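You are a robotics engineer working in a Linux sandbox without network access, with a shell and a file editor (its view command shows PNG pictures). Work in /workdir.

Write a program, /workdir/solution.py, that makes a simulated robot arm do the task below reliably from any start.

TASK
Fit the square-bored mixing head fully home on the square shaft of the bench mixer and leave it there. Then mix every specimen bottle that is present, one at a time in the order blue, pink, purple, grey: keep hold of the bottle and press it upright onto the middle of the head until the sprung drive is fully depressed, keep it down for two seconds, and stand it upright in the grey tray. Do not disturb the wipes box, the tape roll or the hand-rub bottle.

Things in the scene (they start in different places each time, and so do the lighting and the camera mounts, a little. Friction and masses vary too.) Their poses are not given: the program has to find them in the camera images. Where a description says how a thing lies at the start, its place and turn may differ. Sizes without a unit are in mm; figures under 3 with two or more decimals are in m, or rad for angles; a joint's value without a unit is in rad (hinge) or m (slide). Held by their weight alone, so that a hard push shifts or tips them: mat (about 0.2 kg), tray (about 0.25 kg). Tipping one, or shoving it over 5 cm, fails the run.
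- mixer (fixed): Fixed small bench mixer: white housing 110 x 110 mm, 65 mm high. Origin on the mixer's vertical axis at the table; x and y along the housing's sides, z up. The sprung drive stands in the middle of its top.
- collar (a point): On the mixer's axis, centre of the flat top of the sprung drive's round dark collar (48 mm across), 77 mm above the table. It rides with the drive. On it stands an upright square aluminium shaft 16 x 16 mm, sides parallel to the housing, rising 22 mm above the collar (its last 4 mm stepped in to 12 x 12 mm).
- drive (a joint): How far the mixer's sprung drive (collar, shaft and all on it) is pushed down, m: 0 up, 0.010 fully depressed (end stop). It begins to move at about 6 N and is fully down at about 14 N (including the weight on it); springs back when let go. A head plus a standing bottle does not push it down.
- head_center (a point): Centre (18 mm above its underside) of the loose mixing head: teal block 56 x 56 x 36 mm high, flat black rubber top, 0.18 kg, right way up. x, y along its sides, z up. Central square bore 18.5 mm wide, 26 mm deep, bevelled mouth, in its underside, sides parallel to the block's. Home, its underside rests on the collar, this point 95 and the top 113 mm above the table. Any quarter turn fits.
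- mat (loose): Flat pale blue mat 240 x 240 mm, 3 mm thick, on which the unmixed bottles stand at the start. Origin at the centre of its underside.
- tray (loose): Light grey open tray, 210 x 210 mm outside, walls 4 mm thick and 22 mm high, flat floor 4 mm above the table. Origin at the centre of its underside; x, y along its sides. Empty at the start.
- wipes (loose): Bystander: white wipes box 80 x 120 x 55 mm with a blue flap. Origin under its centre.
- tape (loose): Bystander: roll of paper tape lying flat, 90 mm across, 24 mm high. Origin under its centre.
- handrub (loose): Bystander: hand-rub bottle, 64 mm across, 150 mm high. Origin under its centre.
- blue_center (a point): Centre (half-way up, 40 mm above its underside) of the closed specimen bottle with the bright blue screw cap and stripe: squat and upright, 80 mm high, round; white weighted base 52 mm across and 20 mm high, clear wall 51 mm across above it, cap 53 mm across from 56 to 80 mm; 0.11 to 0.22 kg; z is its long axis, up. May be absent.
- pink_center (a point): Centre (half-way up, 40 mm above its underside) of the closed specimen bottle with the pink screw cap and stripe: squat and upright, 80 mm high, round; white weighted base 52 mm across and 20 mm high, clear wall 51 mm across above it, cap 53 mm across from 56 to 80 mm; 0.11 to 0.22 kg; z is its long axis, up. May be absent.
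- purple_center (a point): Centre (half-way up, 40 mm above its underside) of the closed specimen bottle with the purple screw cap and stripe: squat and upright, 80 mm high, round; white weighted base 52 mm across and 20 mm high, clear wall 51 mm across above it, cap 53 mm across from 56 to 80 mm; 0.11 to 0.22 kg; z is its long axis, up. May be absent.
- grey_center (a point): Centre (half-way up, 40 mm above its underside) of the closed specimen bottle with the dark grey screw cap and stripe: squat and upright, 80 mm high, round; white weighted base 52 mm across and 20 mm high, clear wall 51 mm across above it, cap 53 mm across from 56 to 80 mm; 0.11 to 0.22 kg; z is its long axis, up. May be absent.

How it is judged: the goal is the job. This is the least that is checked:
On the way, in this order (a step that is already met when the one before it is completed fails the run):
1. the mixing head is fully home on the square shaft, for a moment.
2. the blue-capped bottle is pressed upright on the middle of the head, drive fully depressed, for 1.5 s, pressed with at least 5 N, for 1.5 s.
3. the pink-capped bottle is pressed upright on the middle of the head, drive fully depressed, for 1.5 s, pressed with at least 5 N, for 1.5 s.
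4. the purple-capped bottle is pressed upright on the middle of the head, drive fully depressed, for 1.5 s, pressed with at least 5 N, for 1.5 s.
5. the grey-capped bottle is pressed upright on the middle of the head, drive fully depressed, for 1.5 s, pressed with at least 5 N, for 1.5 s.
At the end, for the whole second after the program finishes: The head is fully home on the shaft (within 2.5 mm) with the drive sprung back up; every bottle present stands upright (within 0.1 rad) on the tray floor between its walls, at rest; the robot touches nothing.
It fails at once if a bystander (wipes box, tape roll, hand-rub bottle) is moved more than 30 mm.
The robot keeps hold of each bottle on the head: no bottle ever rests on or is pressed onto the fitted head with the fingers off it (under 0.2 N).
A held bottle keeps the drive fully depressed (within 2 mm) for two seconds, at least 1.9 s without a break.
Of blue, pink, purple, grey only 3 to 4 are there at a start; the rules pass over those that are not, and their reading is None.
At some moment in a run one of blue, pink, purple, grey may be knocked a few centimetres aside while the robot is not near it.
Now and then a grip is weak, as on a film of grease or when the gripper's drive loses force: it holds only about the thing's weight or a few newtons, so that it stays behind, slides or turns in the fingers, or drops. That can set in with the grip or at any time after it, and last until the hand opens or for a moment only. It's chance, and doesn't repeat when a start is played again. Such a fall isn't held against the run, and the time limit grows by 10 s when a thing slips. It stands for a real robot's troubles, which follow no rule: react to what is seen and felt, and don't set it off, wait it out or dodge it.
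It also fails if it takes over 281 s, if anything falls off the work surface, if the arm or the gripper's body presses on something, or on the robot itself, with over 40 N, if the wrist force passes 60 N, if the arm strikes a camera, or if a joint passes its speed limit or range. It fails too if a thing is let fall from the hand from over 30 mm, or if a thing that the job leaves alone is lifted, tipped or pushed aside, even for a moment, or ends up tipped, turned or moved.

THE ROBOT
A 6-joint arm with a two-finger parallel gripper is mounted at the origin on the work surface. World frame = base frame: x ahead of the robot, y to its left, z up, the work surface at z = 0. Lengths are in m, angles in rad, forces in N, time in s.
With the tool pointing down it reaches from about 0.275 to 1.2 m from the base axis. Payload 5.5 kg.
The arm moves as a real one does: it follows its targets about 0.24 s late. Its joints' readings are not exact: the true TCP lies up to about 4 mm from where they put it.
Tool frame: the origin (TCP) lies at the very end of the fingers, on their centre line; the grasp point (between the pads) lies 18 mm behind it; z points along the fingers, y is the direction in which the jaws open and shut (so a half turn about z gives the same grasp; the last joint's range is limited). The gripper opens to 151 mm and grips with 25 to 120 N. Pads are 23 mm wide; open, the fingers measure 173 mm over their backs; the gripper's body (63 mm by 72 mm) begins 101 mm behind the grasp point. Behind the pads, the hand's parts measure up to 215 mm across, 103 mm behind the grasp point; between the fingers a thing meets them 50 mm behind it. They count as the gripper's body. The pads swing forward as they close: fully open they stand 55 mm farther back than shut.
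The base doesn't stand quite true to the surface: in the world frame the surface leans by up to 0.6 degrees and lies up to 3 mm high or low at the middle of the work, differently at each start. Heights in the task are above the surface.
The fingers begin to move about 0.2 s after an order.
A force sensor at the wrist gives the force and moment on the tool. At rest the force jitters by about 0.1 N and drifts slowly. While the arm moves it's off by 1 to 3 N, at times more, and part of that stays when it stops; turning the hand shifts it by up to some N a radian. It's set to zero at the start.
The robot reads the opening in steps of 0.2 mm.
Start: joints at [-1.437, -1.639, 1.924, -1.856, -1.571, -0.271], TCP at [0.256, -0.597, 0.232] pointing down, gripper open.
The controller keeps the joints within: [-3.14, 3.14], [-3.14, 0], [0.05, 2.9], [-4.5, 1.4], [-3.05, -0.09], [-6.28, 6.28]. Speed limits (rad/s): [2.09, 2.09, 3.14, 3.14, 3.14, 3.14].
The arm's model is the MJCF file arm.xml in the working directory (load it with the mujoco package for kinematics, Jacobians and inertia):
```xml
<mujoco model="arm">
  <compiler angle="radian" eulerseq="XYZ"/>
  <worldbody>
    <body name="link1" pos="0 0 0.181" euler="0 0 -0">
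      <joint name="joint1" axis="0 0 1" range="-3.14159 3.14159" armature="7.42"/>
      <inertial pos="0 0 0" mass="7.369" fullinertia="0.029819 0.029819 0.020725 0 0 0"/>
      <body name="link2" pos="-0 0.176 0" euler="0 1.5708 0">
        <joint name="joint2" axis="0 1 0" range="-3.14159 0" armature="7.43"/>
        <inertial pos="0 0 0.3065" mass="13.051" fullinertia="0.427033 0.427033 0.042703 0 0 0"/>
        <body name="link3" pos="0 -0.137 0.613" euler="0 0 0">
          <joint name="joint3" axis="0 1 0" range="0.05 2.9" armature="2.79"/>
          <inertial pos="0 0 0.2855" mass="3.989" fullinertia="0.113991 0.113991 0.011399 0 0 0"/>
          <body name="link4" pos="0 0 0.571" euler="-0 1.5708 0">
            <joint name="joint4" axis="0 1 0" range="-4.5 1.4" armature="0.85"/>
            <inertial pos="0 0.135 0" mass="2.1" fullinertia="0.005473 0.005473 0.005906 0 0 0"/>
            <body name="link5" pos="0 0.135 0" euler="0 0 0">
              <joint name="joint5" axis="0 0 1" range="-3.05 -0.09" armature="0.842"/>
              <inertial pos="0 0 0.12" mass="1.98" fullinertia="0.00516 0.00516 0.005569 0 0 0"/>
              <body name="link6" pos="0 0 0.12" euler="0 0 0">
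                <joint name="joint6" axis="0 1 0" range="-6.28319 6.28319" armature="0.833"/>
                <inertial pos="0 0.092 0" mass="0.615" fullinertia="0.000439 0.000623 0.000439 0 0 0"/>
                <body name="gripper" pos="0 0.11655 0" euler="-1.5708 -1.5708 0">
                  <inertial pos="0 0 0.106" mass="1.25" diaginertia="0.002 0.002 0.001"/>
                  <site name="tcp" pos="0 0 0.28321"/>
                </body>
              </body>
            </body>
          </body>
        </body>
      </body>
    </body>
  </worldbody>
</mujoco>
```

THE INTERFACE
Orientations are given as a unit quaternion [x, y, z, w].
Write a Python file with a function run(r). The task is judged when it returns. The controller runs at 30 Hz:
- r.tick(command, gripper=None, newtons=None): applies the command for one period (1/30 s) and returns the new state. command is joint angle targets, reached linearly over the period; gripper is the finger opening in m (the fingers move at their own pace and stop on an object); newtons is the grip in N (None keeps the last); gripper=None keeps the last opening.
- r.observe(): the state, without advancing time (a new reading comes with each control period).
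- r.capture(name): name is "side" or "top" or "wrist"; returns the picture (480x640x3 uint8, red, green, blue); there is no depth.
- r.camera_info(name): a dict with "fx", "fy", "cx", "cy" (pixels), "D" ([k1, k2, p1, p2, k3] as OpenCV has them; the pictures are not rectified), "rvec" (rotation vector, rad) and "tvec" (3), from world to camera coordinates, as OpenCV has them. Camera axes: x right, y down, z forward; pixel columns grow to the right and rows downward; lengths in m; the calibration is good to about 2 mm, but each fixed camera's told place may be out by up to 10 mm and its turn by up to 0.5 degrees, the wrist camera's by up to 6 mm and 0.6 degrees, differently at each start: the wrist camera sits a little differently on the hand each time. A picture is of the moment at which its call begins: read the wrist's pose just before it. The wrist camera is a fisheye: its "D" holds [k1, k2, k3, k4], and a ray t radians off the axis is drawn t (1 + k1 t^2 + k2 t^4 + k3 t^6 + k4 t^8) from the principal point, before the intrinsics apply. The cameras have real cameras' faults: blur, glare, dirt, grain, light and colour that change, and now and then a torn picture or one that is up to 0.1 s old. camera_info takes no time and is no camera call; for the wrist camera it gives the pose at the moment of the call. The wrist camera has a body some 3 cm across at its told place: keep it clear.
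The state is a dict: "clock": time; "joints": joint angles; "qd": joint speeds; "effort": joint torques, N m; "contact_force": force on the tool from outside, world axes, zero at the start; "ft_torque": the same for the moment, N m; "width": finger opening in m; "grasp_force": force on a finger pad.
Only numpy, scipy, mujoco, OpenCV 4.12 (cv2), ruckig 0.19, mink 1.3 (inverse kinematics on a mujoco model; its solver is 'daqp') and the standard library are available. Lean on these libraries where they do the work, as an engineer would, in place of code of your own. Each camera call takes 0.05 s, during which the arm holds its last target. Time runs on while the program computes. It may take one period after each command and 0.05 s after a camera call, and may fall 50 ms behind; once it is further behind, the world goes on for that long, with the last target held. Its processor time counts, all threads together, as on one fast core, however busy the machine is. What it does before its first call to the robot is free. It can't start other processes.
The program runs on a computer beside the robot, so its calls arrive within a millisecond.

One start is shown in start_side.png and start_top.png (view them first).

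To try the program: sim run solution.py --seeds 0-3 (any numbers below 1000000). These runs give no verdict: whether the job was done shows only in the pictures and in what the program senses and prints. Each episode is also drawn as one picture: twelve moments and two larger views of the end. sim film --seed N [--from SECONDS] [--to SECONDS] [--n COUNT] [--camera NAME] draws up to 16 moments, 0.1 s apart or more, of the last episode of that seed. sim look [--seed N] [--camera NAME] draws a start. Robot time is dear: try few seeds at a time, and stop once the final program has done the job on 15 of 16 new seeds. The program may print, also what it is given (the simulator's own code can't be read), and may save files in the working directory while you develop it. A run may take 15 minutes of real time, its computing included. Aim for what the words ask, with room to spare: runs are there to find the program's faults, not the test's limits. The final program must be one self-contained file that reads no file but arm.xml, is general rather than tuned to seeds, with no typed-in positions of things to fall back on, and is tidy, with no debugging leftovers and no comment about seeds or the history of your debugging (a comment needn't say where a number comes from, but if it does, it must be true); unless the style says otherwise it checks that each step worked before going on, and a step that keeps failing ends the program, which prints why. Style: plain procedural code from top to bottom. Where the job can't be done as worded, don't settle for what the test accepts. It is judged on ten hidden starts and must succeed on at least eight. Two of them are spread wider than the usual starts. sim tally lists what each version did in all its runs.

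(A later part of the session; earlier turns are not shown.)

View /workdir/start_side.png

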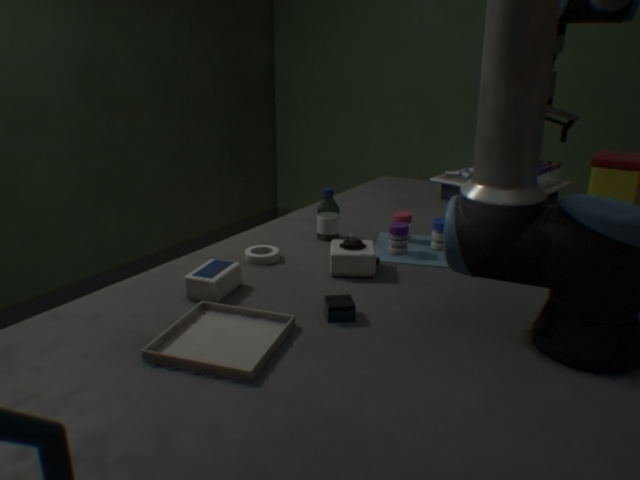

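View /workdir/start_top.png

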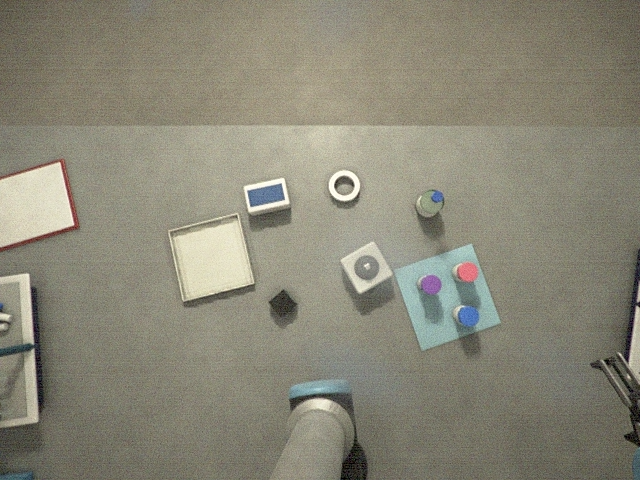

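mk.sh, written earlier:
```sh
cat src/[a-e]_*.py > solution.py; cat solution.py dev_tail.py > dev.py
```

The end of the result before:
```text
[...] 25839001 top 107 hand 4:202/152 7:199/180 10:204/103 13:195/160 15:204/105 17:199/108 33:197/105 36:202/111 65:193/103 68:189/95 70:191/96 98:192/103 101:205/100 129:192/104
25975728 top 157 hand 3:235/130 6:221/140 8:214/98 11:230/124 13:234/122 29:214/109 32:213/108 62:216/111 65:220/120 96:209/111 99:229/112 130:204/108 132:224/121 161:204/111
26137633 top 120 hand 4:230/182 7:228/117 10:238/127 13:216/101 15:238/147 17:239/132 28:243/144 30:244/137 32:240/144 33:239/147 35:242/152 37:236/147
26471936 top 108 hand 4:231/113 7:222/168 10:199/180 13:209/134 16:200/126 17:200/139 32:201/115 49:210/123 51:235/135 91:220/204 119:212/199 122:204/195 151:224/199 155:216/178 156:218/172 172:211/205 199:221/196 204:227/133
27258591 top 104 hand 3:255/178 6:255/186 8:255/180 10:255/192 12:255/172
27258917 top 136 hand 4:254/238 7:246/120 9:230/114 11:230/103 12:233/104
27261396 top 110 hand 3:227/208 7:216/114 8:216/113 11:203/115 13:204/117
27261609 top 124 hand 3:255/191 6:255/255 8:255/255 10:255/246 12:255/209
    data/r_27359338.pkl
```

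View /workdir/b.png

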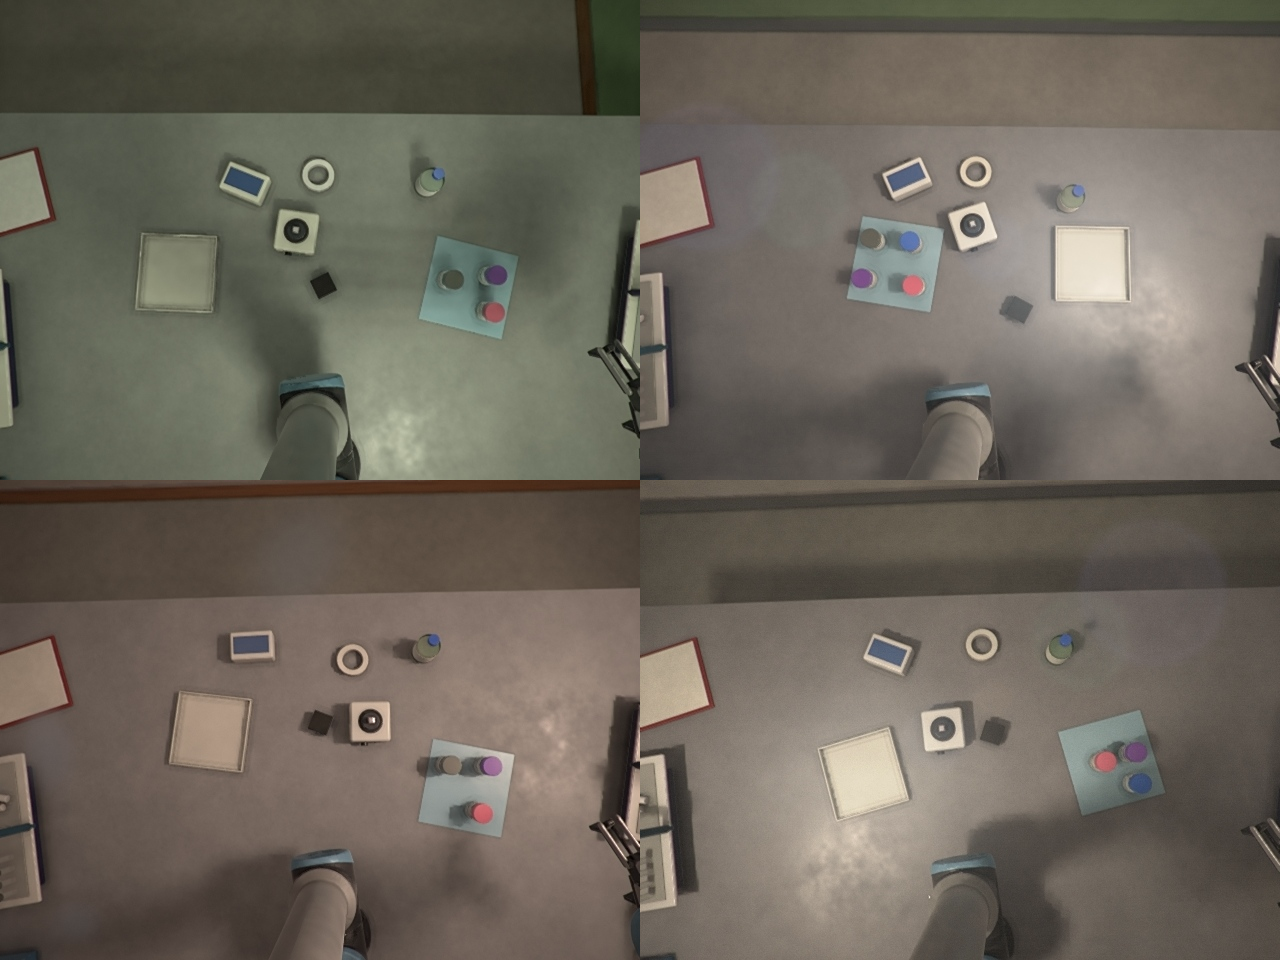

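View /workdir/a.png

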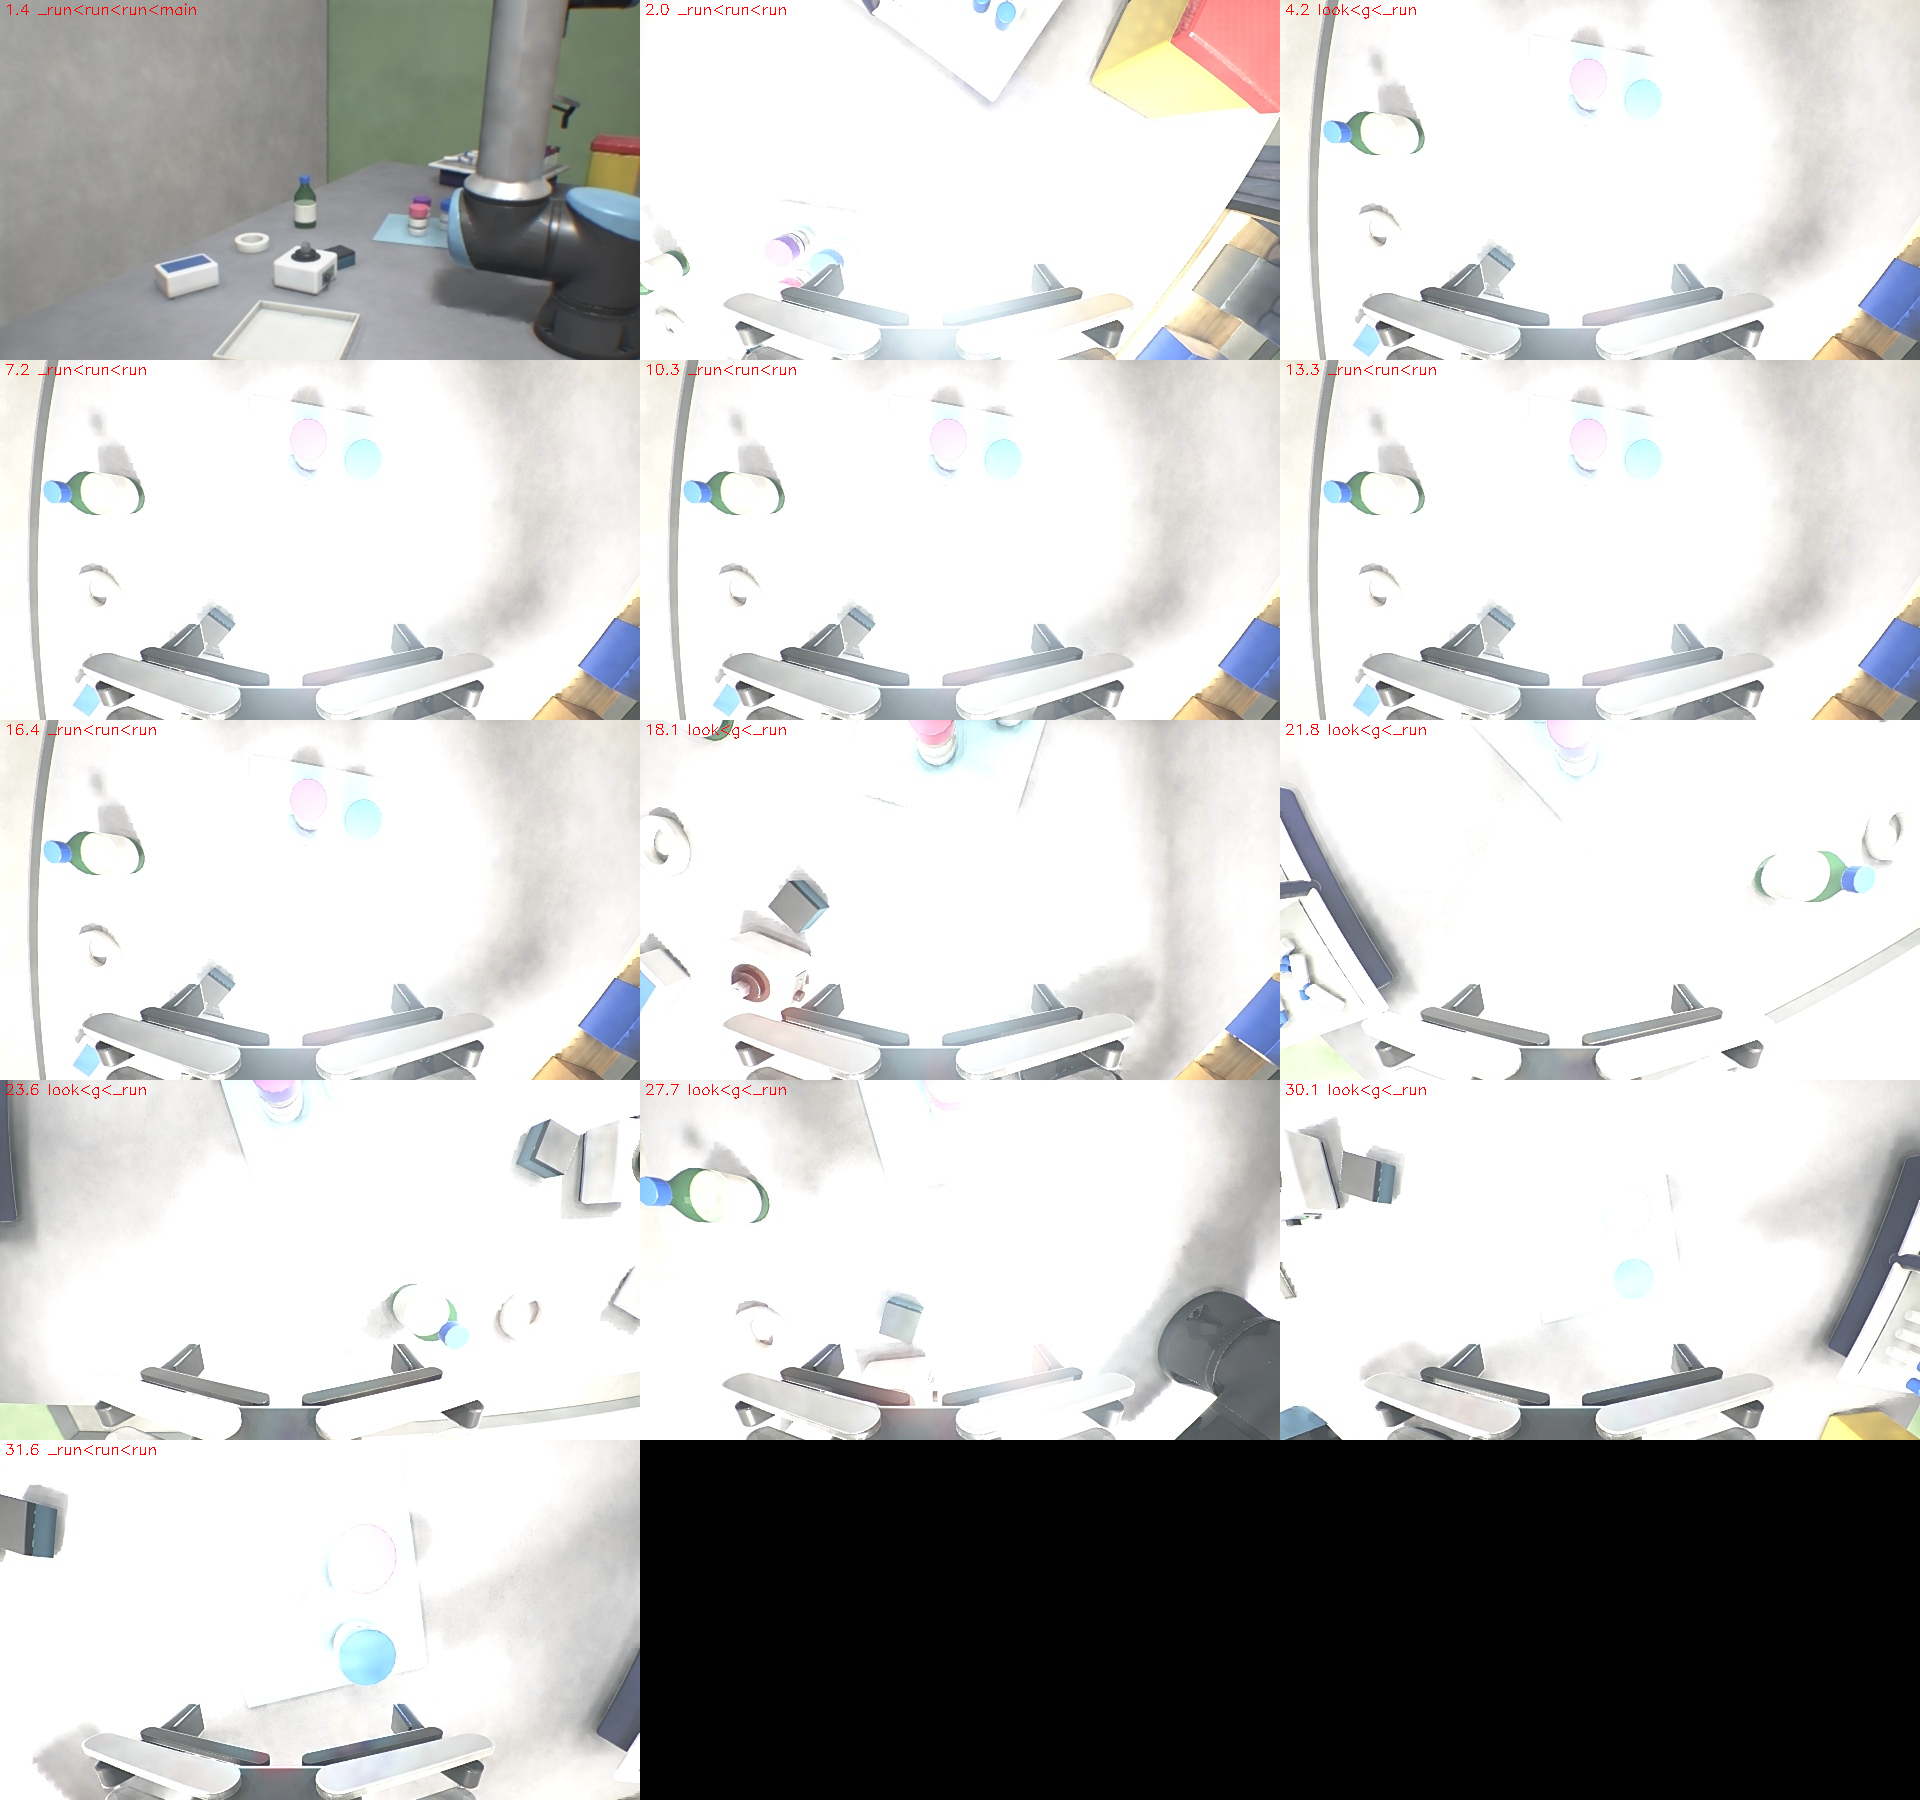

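```bash
cd /workdir && cat src/a_head.py src/b_vision.py
```

```bash
cd /workdir && cat src/c_motion.py
```

```bash
cd /workdir && cat src/d_task.py
```

```bash
cd /workdir && cat mk.sh dev_tail.py off.py t2.py show.py ends.py; ls; ls -la data pics | head -120; sim tally | tail -40
```

```text
"""Fit the mixing head on the bench mixer, mix each specimen bottle on it and stand it in the tray.

The overhead camera gives the rough layout, the wrist camera measures each thing from straight
above, and things are seated, pressed and set down by feel.

A pose is [x, y, z, yaw, pitch] of the TCP, where pitch turns the hand about the line between its
pads and 0 points straight down. Units: m, rad, N, s.
"""
import math

import cv2
import mink
import mujoco
import numpy as np
from ruckig import ControlInterface, InputParameter, OutputParameter, Result, Ruckig
from scipy.interpolate import CubicSpline
from scipy.optimize import least_squares
from scipy.spatial import cKDTree

cv2.setNumThreads(1)
ARM_MODEL = mink.Configuration(mujoco.MjModel.from_xml_path("arm.xml"))
REACH = mink.FrameTask("tcp", "site", position_cost=1.0, orientation_cost=1.0)
JOINT_LIMITS = [mink.ConfigurationLimit(ARM_MODEL.model)]
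JOINT_SPEEDS = np.array([2.09, 2.09, 3.14, 3.14, 3.14, 3.14])
DT = 1 / 30
QUARTER = math.pi / 2

ORDER = ("blue", "pink", "purple", "grey")
CAP_HUES = {"blue": 2.45, "pink": 0.42, "purple": 1.0}  # angle of (log R/G, log B/G)
MAT_SIDE, MAT_TOP = 0.240, 0.003
TRAY_SIDE, TRAY_FLOOR, TRAY_RIM = 0.210, 0.004, 0.022
HOUSING_SIDE, HOUSING_TOP, RING_RADIUS = 0.110, 0.065, 0.034
COLLAR_TOP, SHAFT_TOP, DRIVE_TRAVEL = 0.077, 0.099, 0.010
HEAD_SIDE, HEAD_HEIGHT = 0.056, 0.036
HEAD_TOP = COLLAR_TOP + HEAD_HEIGHT
CAP_RADIUS, CAP_HEIGHT, BOTTLE_HEIGHT = 0.0265, 0.024, 0.080
HANDRUB_RADIUS, HANDRUB_TOP = 0.032, 0.150

FINGER_ROW = 245           # the hand fills the wrist picture below this row
SLIDE_PER_PIXEL = 0.0035   # sliding of a held bottle that moves it one pixel in the wrist picture
LEAD = 3                   # periods by which the joint targets run ahead of the path
FINGER_LINK = 0.080        # the pads swing on links of about this length
PAD_CENTRE = 0.018         # grasp point behind the fingertips
LIGHT_GRIP, GRIP = 25, 60
HEAD_GRIP_HEIGHT = 0.011   # grip heights: the fingertips above the underside of the held thing
BOTTLE_GRIP_HEIGHT = 0.041
LOW_GRIP_HEIGHT = 0.012
LOOK_HEIGHT = 0.165        # TCP height at which the open hand clears everything on the bench
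SEARCH_HEIGHT = 0.240      # the same with a bottle standing on the head
CARRY_SPEED = 0.25
LEAN = math.pi / 4         # pitch of the hand, one way and then the other, to stand a bottle up
PRESS_FORCE, PRESS_TIME = 22, 2.4
ATTEMPTS = 4


# ---------------------------------------------------------------- pictures

def heading(angle):
    """Unit vector(s) in the plane."""
    return np.stack([np.cos(angle), np.sin(angle)], -1)


def wrap(angle, period):
    return (angle + period / 2) % period - period / 2


def distance(a, b):
    return np.linalg.norm(np.asarray(a)[..., :2] - np.asarray(b)[..., :2], axis=-1)


def camera_position(info):
    return -cv2.Rodrigues(np.array(info["rvec"], float))[0].T @ np.array(info["tvec"])


def take_view(r, camera, frames=3):
    """A picture with its camera model. The median of a few frames drops torn ones and grain."""
    info = r.camera_info(camera)
    image = np.median([r.capture(camera) for _ in range(frames)], axis=0).astype(np.float32)
    log = np.log(image + 12)
    bench = np.median(log[40:300:4, 80:560:4].reshape(-1, 3), axis=0)
    matrix = np.array([[info["fx"], 0, info["cx"]], [0, info["fy"], info["cy"]], [0, 0, 1]])
    return {"image": log - bench, "fisheye": camera == "wrist", "K": matrix, "D": np.array(info["D"], float),
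            "rvec": np.array(info["rvec"], float), "position": camera_position(info)}


def project(view, points):
    relative = (points - view["position"]).reshape(-1, 1, 3)
    model = cv2.fisheye if view["fisheye"] else cv2
    pixels = model.projectPoints(relative, view["rvec"], np.zeros(3), view["K"], view["D"])[0]
    return pixels.reshape(*points.shape[:-1], 2)


def at_height(xy, z):
    return np.concatenate([xy, np.full(xy.shape[:-1] + (1,), z)], -1)


def sample(view, points):
    """Log colour, relative to the bench, seen towards each of a 2-d array of world points."""
    pixels = project(view, points).astype(np.float32)
    return cv2.remap(view["image"], pixels, None, cv2.INTER_LINEAR, borderMode=cv2.BORDER_REPLICATE)


def plan_view(view, centre, half, z, step):
    """The picture redrawn to scale on the level plane z, and the place of each of its cells."""
    counts = np.round(np.broadcast_to(half, 2) / step)
    axes = [c + np.arange(-n, n + 1) * step for c, n in zip(centre, counts)]
    grid = np.stack(np.meshgrid(*axes), -1)
    return sample(view, at_height(grid, z)), grid


def edge_kernel(outward, band, where):
    """Filter that gives the mean just inside an edge less the mean just outside it."""
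    kernel = -outward * np.exp(-(outward / band) ** 2) * where
    inside, outside = np.maximum(kernel, 0), np.maximum(-kernel, 0)
    return (inside / inside.sum() - outside / outside.sum()).astype(np.float32)


def kernel_cells(reach):
    span = np.arange(-int(reach), int(reach) + 1)
    return np.stack(np.meshgrid(span, span), -1)


def square_scores(feature, side, band, turns=12):
    """For each cell, how well a square of high values is centred there, and its best yaw."""
    cells = kernel_cells(0.75 * side + band + 2)
    yaws = np.arange(turns) * QUARTER / turns
    scores = []
    for yaw in yaws:
        sides = [cv2.filter2D(feature, -1, edge_kernel(cells @ heading(a) - side / 2, band,
                                                       np.abs(cells @ heading(a + QUARTER)) < 0.42 * side))
                 for a in yaw + QUARTER * np.arange(4)]
        scores.append(np.tensordot([0.5, 0.3, 0.1, 0.1], np.sort(sides, 0), 1))
    return np.max(scores, 0), yaws[np.argmax(scores, 0)]


def disc_contrasts(feature, radius, band):
    """For each cell, the inside-less-outside contrast on eight arcs of a circle round it."""
    cells = kernel_cells(radius + 3 * band)
    radial = np.linalg.norm(cells, axis=-1)
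    return np.array([cv2.filter2D(feature, -1, edge_kernel(radial - radius, band, cells @ heading(a) > 0.9 * radial))
                     for a in np.arange(8) * QUARTER / 2])


def peaks(score, grid, count=1, apart=0.05):
    """Indices of the highest cells that lie apart from each other."""
    score = score.copy()
    found = []
    for _ in range(count):
        found.append(np.unravel_index(np.argmax(score), score.shape))
        score[distance(grid, grid[found[-1]]) < apart] = -np.inf
    return found


def best_square(feature, grid, side, band, allowed=True):
    step = distance(grid[0, 0], grid[0, 1])
    score, yaw = square_scores(feature, side / step, band / step)
    cell = peaks(np.where(allowed, score, -np.inf), grid)[0]
    return np.append(grid[cell], yaw[cell])


def outline(shape, square, count=64):
    """Points and outward normals round a square or a circle; shape is [x, y, yaw, half size]."""
    if not square:
        normals = heading(np.arange(count) * 2 * math.pi / count)
        return shape[:2] + shape[3] * normals, normals
    angles = shape[2] + QUARTER * np.repeat(np.arange(4), count // 4)
    along = np.tile(np.linspace(-0.8, 0.8, count // 4), 4)[:, None]
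    return shape[:2] + shape[3] * (heading(angles) + along * heading(angles + QUARTER)), heading(angles)


def fit_outline(view, shape, z, square, sign, depth=0.0):
    """Fit a level square or circle to the edges near it; returns it and the share of it that lies on an edge.

    sign is 1 for brighter inside, -1 for darker, 0 for either. With a depth, the thing's sides look
    like its top, so that where they face the camera its outline is their lower edge.
    """
    shape = np.array(shape, float)
    for reach in (0.006, 0.004, 0.003):
        points, normals = outline(shape, square)
        facing = ((view["position"][:2] - points) * normals).sum(1) > 0
        offsets = np.linspace(-reach - 0.0008, reach + 0.0008, round(reach / 0.0001) + 9)
        probes = at_height(points[:, None] + offsets[:, None] * normals[:, None], z)
        probes[facing, :, 2] -= depth
        profile = np.exp(sample(view, probes))
        fall = profile[:, :-8] - profile[:, 8:]
        strength = sign * fall.mean(-1) if sign else np.linalg.norm(fall, axis=-1) / math.sqrt(3)
        edges = points + offsets[4:-4][strength.argmax(1), None] * normals
        seen = strength.max(1) > 0.02

        def misfit(trial):
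            points, normals = outline(trial, square)
            return ((edges - points) * normals).sum(1)

        start = shape
        shape = least_squares(lambda s: np.append(misfit(s) * seen, 1e-4 * (s - start)), start,
                              loss="cauchy", f_scale=0.0005, x_scale=[1, 1, 20, 1], max_nfev=20).x
    return shape, np.mean(seen & (np.abs(misfit(shape)) < 0.0012))


# ---------------------------------------------------------------- finding things

def ring_scores(plan, step):
    """For each cell, how well the dark ring on the mixer's white top is centred there."""
    return -disc_contrasts(plan.mean(-1), RING_RADIUS / step, 2).max(0)


def head_candidates(view, centre, half, z, step, others, count):
    """Rough [x, y, yaw] of the darkest head-sized squares that are clear of the other things."""
    plan, grid = plan_view(view, centre, half, z, step)
    score, yaw = square_scores(-plan.mean(-1), HEAD_SIDE / step, 2, 9)
    score[covered(view, grid, z, others)] = -np.inf
    return [np.append(grid[cell], yaw[cell]) for cell in peaks(score, grid, count)]


def survey(view):
    """The rough layout from the overhead picture, searched over the bench in front of the robot."""
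    centre, half, step = (0.59, 0.0), (0.39, 0.7), 0.004
    plan, grid = plan_view(view, centre, half, HOUSING_TOP, step)
    housing, yaw = square_scores(plan.mean(-1), HOUSING_SIDE / step, 2)
    cell = peaks(np.minimum(housing, ring_scores(plan, step)), grid)[0]
    scene = {"mixer": np.append(grid[cell], yaw[cell])}

    plan, grid = plan_view(view, centre, half, MAT_TOP, step)
    cyan = np.clip(plan[..., 1:].mean(-1) - plan[..., 0], -0.05, 0.3)
    score, yaw = square_scores(cyan, MAT_SIDE / step, 2.5)
    cell = peaks(score + 0.5 * cv2.blur(cyan, (45, 45)), grid)[0]
    scene["mat"] = np.append(grid[cell], yaw[cell])
    free = (distance(grid, scene["mat"]) > 0.15) & (distance(grid, scene["mixer"]) > 0.08) & (abs(grid[..., 1]) < 0.58)

    plan, grid = plan_view(view, centre, half, TRAY_RIM / 2, step)
    scene["tray"] = best_square(plan.mean(-1), grid, TRAY_SIDE - 0.012, 0.016,
                                free & (distance(grid, scene["mixer"]) > 0.14))
    free &= distance(grid, scene["tray"]) > 0.12

    plan, grid = plan_view(view, centre, half, 0.024, step)
    light = plan.mean(-1)
    roll = np.minimum(disc_contrasts(light, 0.045 / step, 2).mean(0), -disc_contrasts(light, 0.028 / step, 2).max(0))
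    scene["tape"] = grid[peaks(np.where(free, roll, -np.inf), grid)[0]]

    for name, z, size in (("wipes", 0.055, 15), ("handrub", HANDRUB_TOP, 5)):
        plan, grid = plan_view(view, centre, half, z, step)
        blue = plan[..., 2] - plan[..., :2].mean(-1)
        blue = cv2.blur(blue, (size, size)) - cv2.blur(blue, (3 * size, 3 * size))
        if name == "wipes":
            blue = np.minimum(blue, cv2.blur(plan[..., 2], (25, 25)) - cv2.blur(plan[..., 2], (45, 45)))
        free &= (distance(grid, scene["mat"]) > 0.17) & (distance(grid, (0, 0)) > 0.4)
        scene[name] = grid[peaks(np.where(free, blue, -np.inf), grid)[0]]
        free &= distance(grid, scene[name]) > 0.1

    others = fixtures(scene) + [(scene["mat"], 0.14, MAT_TOP)]
    scene["head guesses"] = head_candidates(view, centre, (0.33, 0.56), HEAD_HEIGHT, step, others, 3)
    return scene


def fixtures(scene):
    """(place, radius, height) of the things that are not to be taken for the head or a bottle."""
    return [(scene["mixer"], 0.055, HOUSING_TOP), (scene["mixer"], 0.04, HEAD_TOP), (scene["tape"], 0.045, 0.024),
            (scene["wipes"], 0.05, 0.055), (scene["handrub"], 0.04, 0.1), (scene["handrub"], 0.03, HANDRUB_TOP)]


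def covered(view, grid, z, things):
    """The cells of a plan view at height z that show the top of one of the things or lie within it."""
    mask = np.zeros(grid.shape[:2], bool)
    eye = view["position"]
    for place, radius, top in things:
        scale = (eye[2] - z) / (eye[2] - top)
        mask |= distance(grid, place) < radius
        if top > z:
            mask |= distance(grid, eye[:2] + scale * (place[:2] - eye[:2])) < scale * radius
    return mask


def cap_colour(face):
    """Name of the cap that shows these log colours, judged where glare is least; None if in doubt."""
    face = face.reshape(-1, 3)
    colour = np.median(face[face.sum(1) <= np.median(face.sum(1))], axis=0)
    red, blue = colour[0] - colour[1], colour[2] - colour[1]
    if math.hypot(red, blue) < 0.15:
        return "grey" if math.hypot(red, blue) < 0.13 and colour.mean() < 0.18 else None
    for name, hue in CAP_HUES.items():
        if abs(math.atan2(blue, red) - hue) < (0.55 if name == "blue" else 0.25):
            return name
    return None


def standing_caps(view, centre, half, base, others, known):
    """Place of each colour's cap, for bottles that stand upright at the height base.

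    A cap of doubtful colour counts as the bottle that is known to stand there.
    """
    step, z = 0.002, base + BOTTLE_HEIGHT
    plan, grid = plan_view(view, centre, half, z, step)
    contrast = np.sort(np.linalg.norm(disc_contrasts(plan, CAP_RADIUS / step, 1.2), axis=-1), axis=0)
    spread = np.sqrt(np.maximum(cv2.blur(plan ** 2, (15, 15)) - cv2.blur(plan, (15, 15)) ** 2, 0).sum(-1))
    score = contrast[:6].mean(0) - 2 * spread
    score[covered(view, grid, z, others) | (project(view, at_height(grid, z))[..., 1] > FINGER_ROW)] = -np.inf
    caps = []
    for cell in peaks(score, grid, 8, 0.04):
        shape, quality = max((fit_outline(view, [*grid[cell], 0, CAP_RADIUS], z, False, 0, depth)
                              for depth in (0, CAP_HEIGHT)), key=lambda fit: fit[1])
        colour = (cap_colour(plan_view(view, shape[:2], 0.015, z, step)[0])
                  or next((name for name, place in known.items() if distance(place, shape) < 0.015), None))
        if colour and quality > 0.67 and 0.9 < shape[3] / CAP_RADIUS < 1.07:
            caps.append((quality, colour, shape[:2]))
    return {colour: place for _, colour, place in sorted(caps, key=lambda cap: cap[0])}


def mean_over(feature, footprint):
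    return cv2.filter2D(feature.astype(np.float32), -1, (footprint / footprint.sum()).astype(np.float32))


def correlation(feature, pattern, footprint):
    """Normalised correlation of a pattern with the feature, within the footprint."""
    pattern = (pattern - pattern[footprint].mean()) / pattern[footprint].std() * footprint / footprint.sum()
    variance = np.maximum(mean_over(feature ** 2, footprint) - mean_over(feature, footprint) ** 2, 0)
    return cv2.filter2D(feature, -1, pattern.astype(np.float32)) / np.sqrt(variance + 1e-4)


def lying_bottle(view, colour, centre, half, others):
    """[x, y, yaw from base to cap] of the best match for a bottle on its side, or None if it is poor."""
    z = 0.044
    step, turn = (0.003, 10) if half > 0.1 else (0.002, 5)
    plan, grid = plan_view(view, centre, half, z, step)
    light = plan.mean(-1)
    detail = light - cv2.GaussianBlur(light, (0, 0), 0.008 / step)
    slope = np.stack(np.gradient(light)[::-1], -1)
    chroma = cv2.blur(plan[..., ::2] - plan[..., 1:2], (3, 3))
    if colour == "grey":
        capped = np.linalg.norm(chroma, axis=-1) < 0.16
    else:
        capped = chroma @ heading(CAP_HUES[colour]) > 0.12 + 2 * np.abs(chroma @ heading(CAP_HUES[colour] + QUARTER))
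    hidden = covered(view, grid, z, others) | (project(view, at_height(grid, z))[..., 1] > FINGER_ROW)
    cells = kernel_cells(0.048 / step) * step * 1000
    yaws = np.radians(np.arange(0, 360, turn))
    scores = []
    for yaw in yaws:
        along, sideways = cells @ heading(yaw), cells @ heading(yaw + QUARTER)
        across = np.abs(sideways)
        # Brightness by mm from the centre: white base, clear wall, white label, clear wall, cap.
        bands = np.interp(along, [-22, -18, -14, -10, 3, 9, 14, 18], [1, 0.5, 0.5, 1, 1, 0.4, 0.4, 0])
        parts = [correlation(feature, bands, (along > start) & (along < end) & (across < 18))
                 for feature, start, end in ((detail, -36, 2), (light, -10, 38), (light, -38, 38))]
        cap_share = mean_over(capped & ~hidden, (along > 17) & (along < 39) & (across < 25))
        flank = cv2.dilate(np.tanh(np.abs(slope @ heading(yaw + QUARTER)) / (25 * step)), np.ones((3, 3)))
        flanks = [mean_over(flank, (np.abs(along) < 38) & (np.abs(sideways - side) < 2)) for side in (-25, 25)]
        scores.append((np.min(parts, 0) + np.mean(parts, 0)) / 2 * cap_share * np.sqrt(np.abs(flanks[0] * flanks[1])))
    score = np.max(scores, 0)
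    cell = peaks(score, grid)[0]
    if score[cell] < (0.5 if colour == "grey" else 0.3):
        return None
    return np.append(grid[cell], yaws[np.argmax(scores, 0)[cell]])


def fit_tray(view, guess):
    """[x, y, yaw] of the tray's rim in a wrist picture, or the guess if it does not show well."""
    def fit(start):
        shape, quality = fit_outline(view, [*start[:3], TRAY_SIDE / 2], TRAY_RIM, True, 1)
        return quality - 30 * abs(shape[3] - TRAY_SIDE / 2), shape[:3]

    plan, grid = plan_view(view, guess[:2], 0.18, TRAY_RIM / 2, 0.003)
    rough = best_square(plan.mean(-1), grid, TRAY_SIDE - 0.012, 0.012, distance(grid, guess) < 0.04)
    first = max(fit(guess), fit(rough), key=lambda result: result[0])[1]
    # The edge of the floor runs close inside the rim and may catch a side, so try shifted starts too.
    shifts = [np.zeros(2), *(0.008 * heading(first[2] + QUARTER * np.arange(4)))]
    merit, tray = max((fit(first + [*shift, 0]) for shift in shifts), key=lambda result: result[0])
    return tray if merit > 0.5 else guess
```

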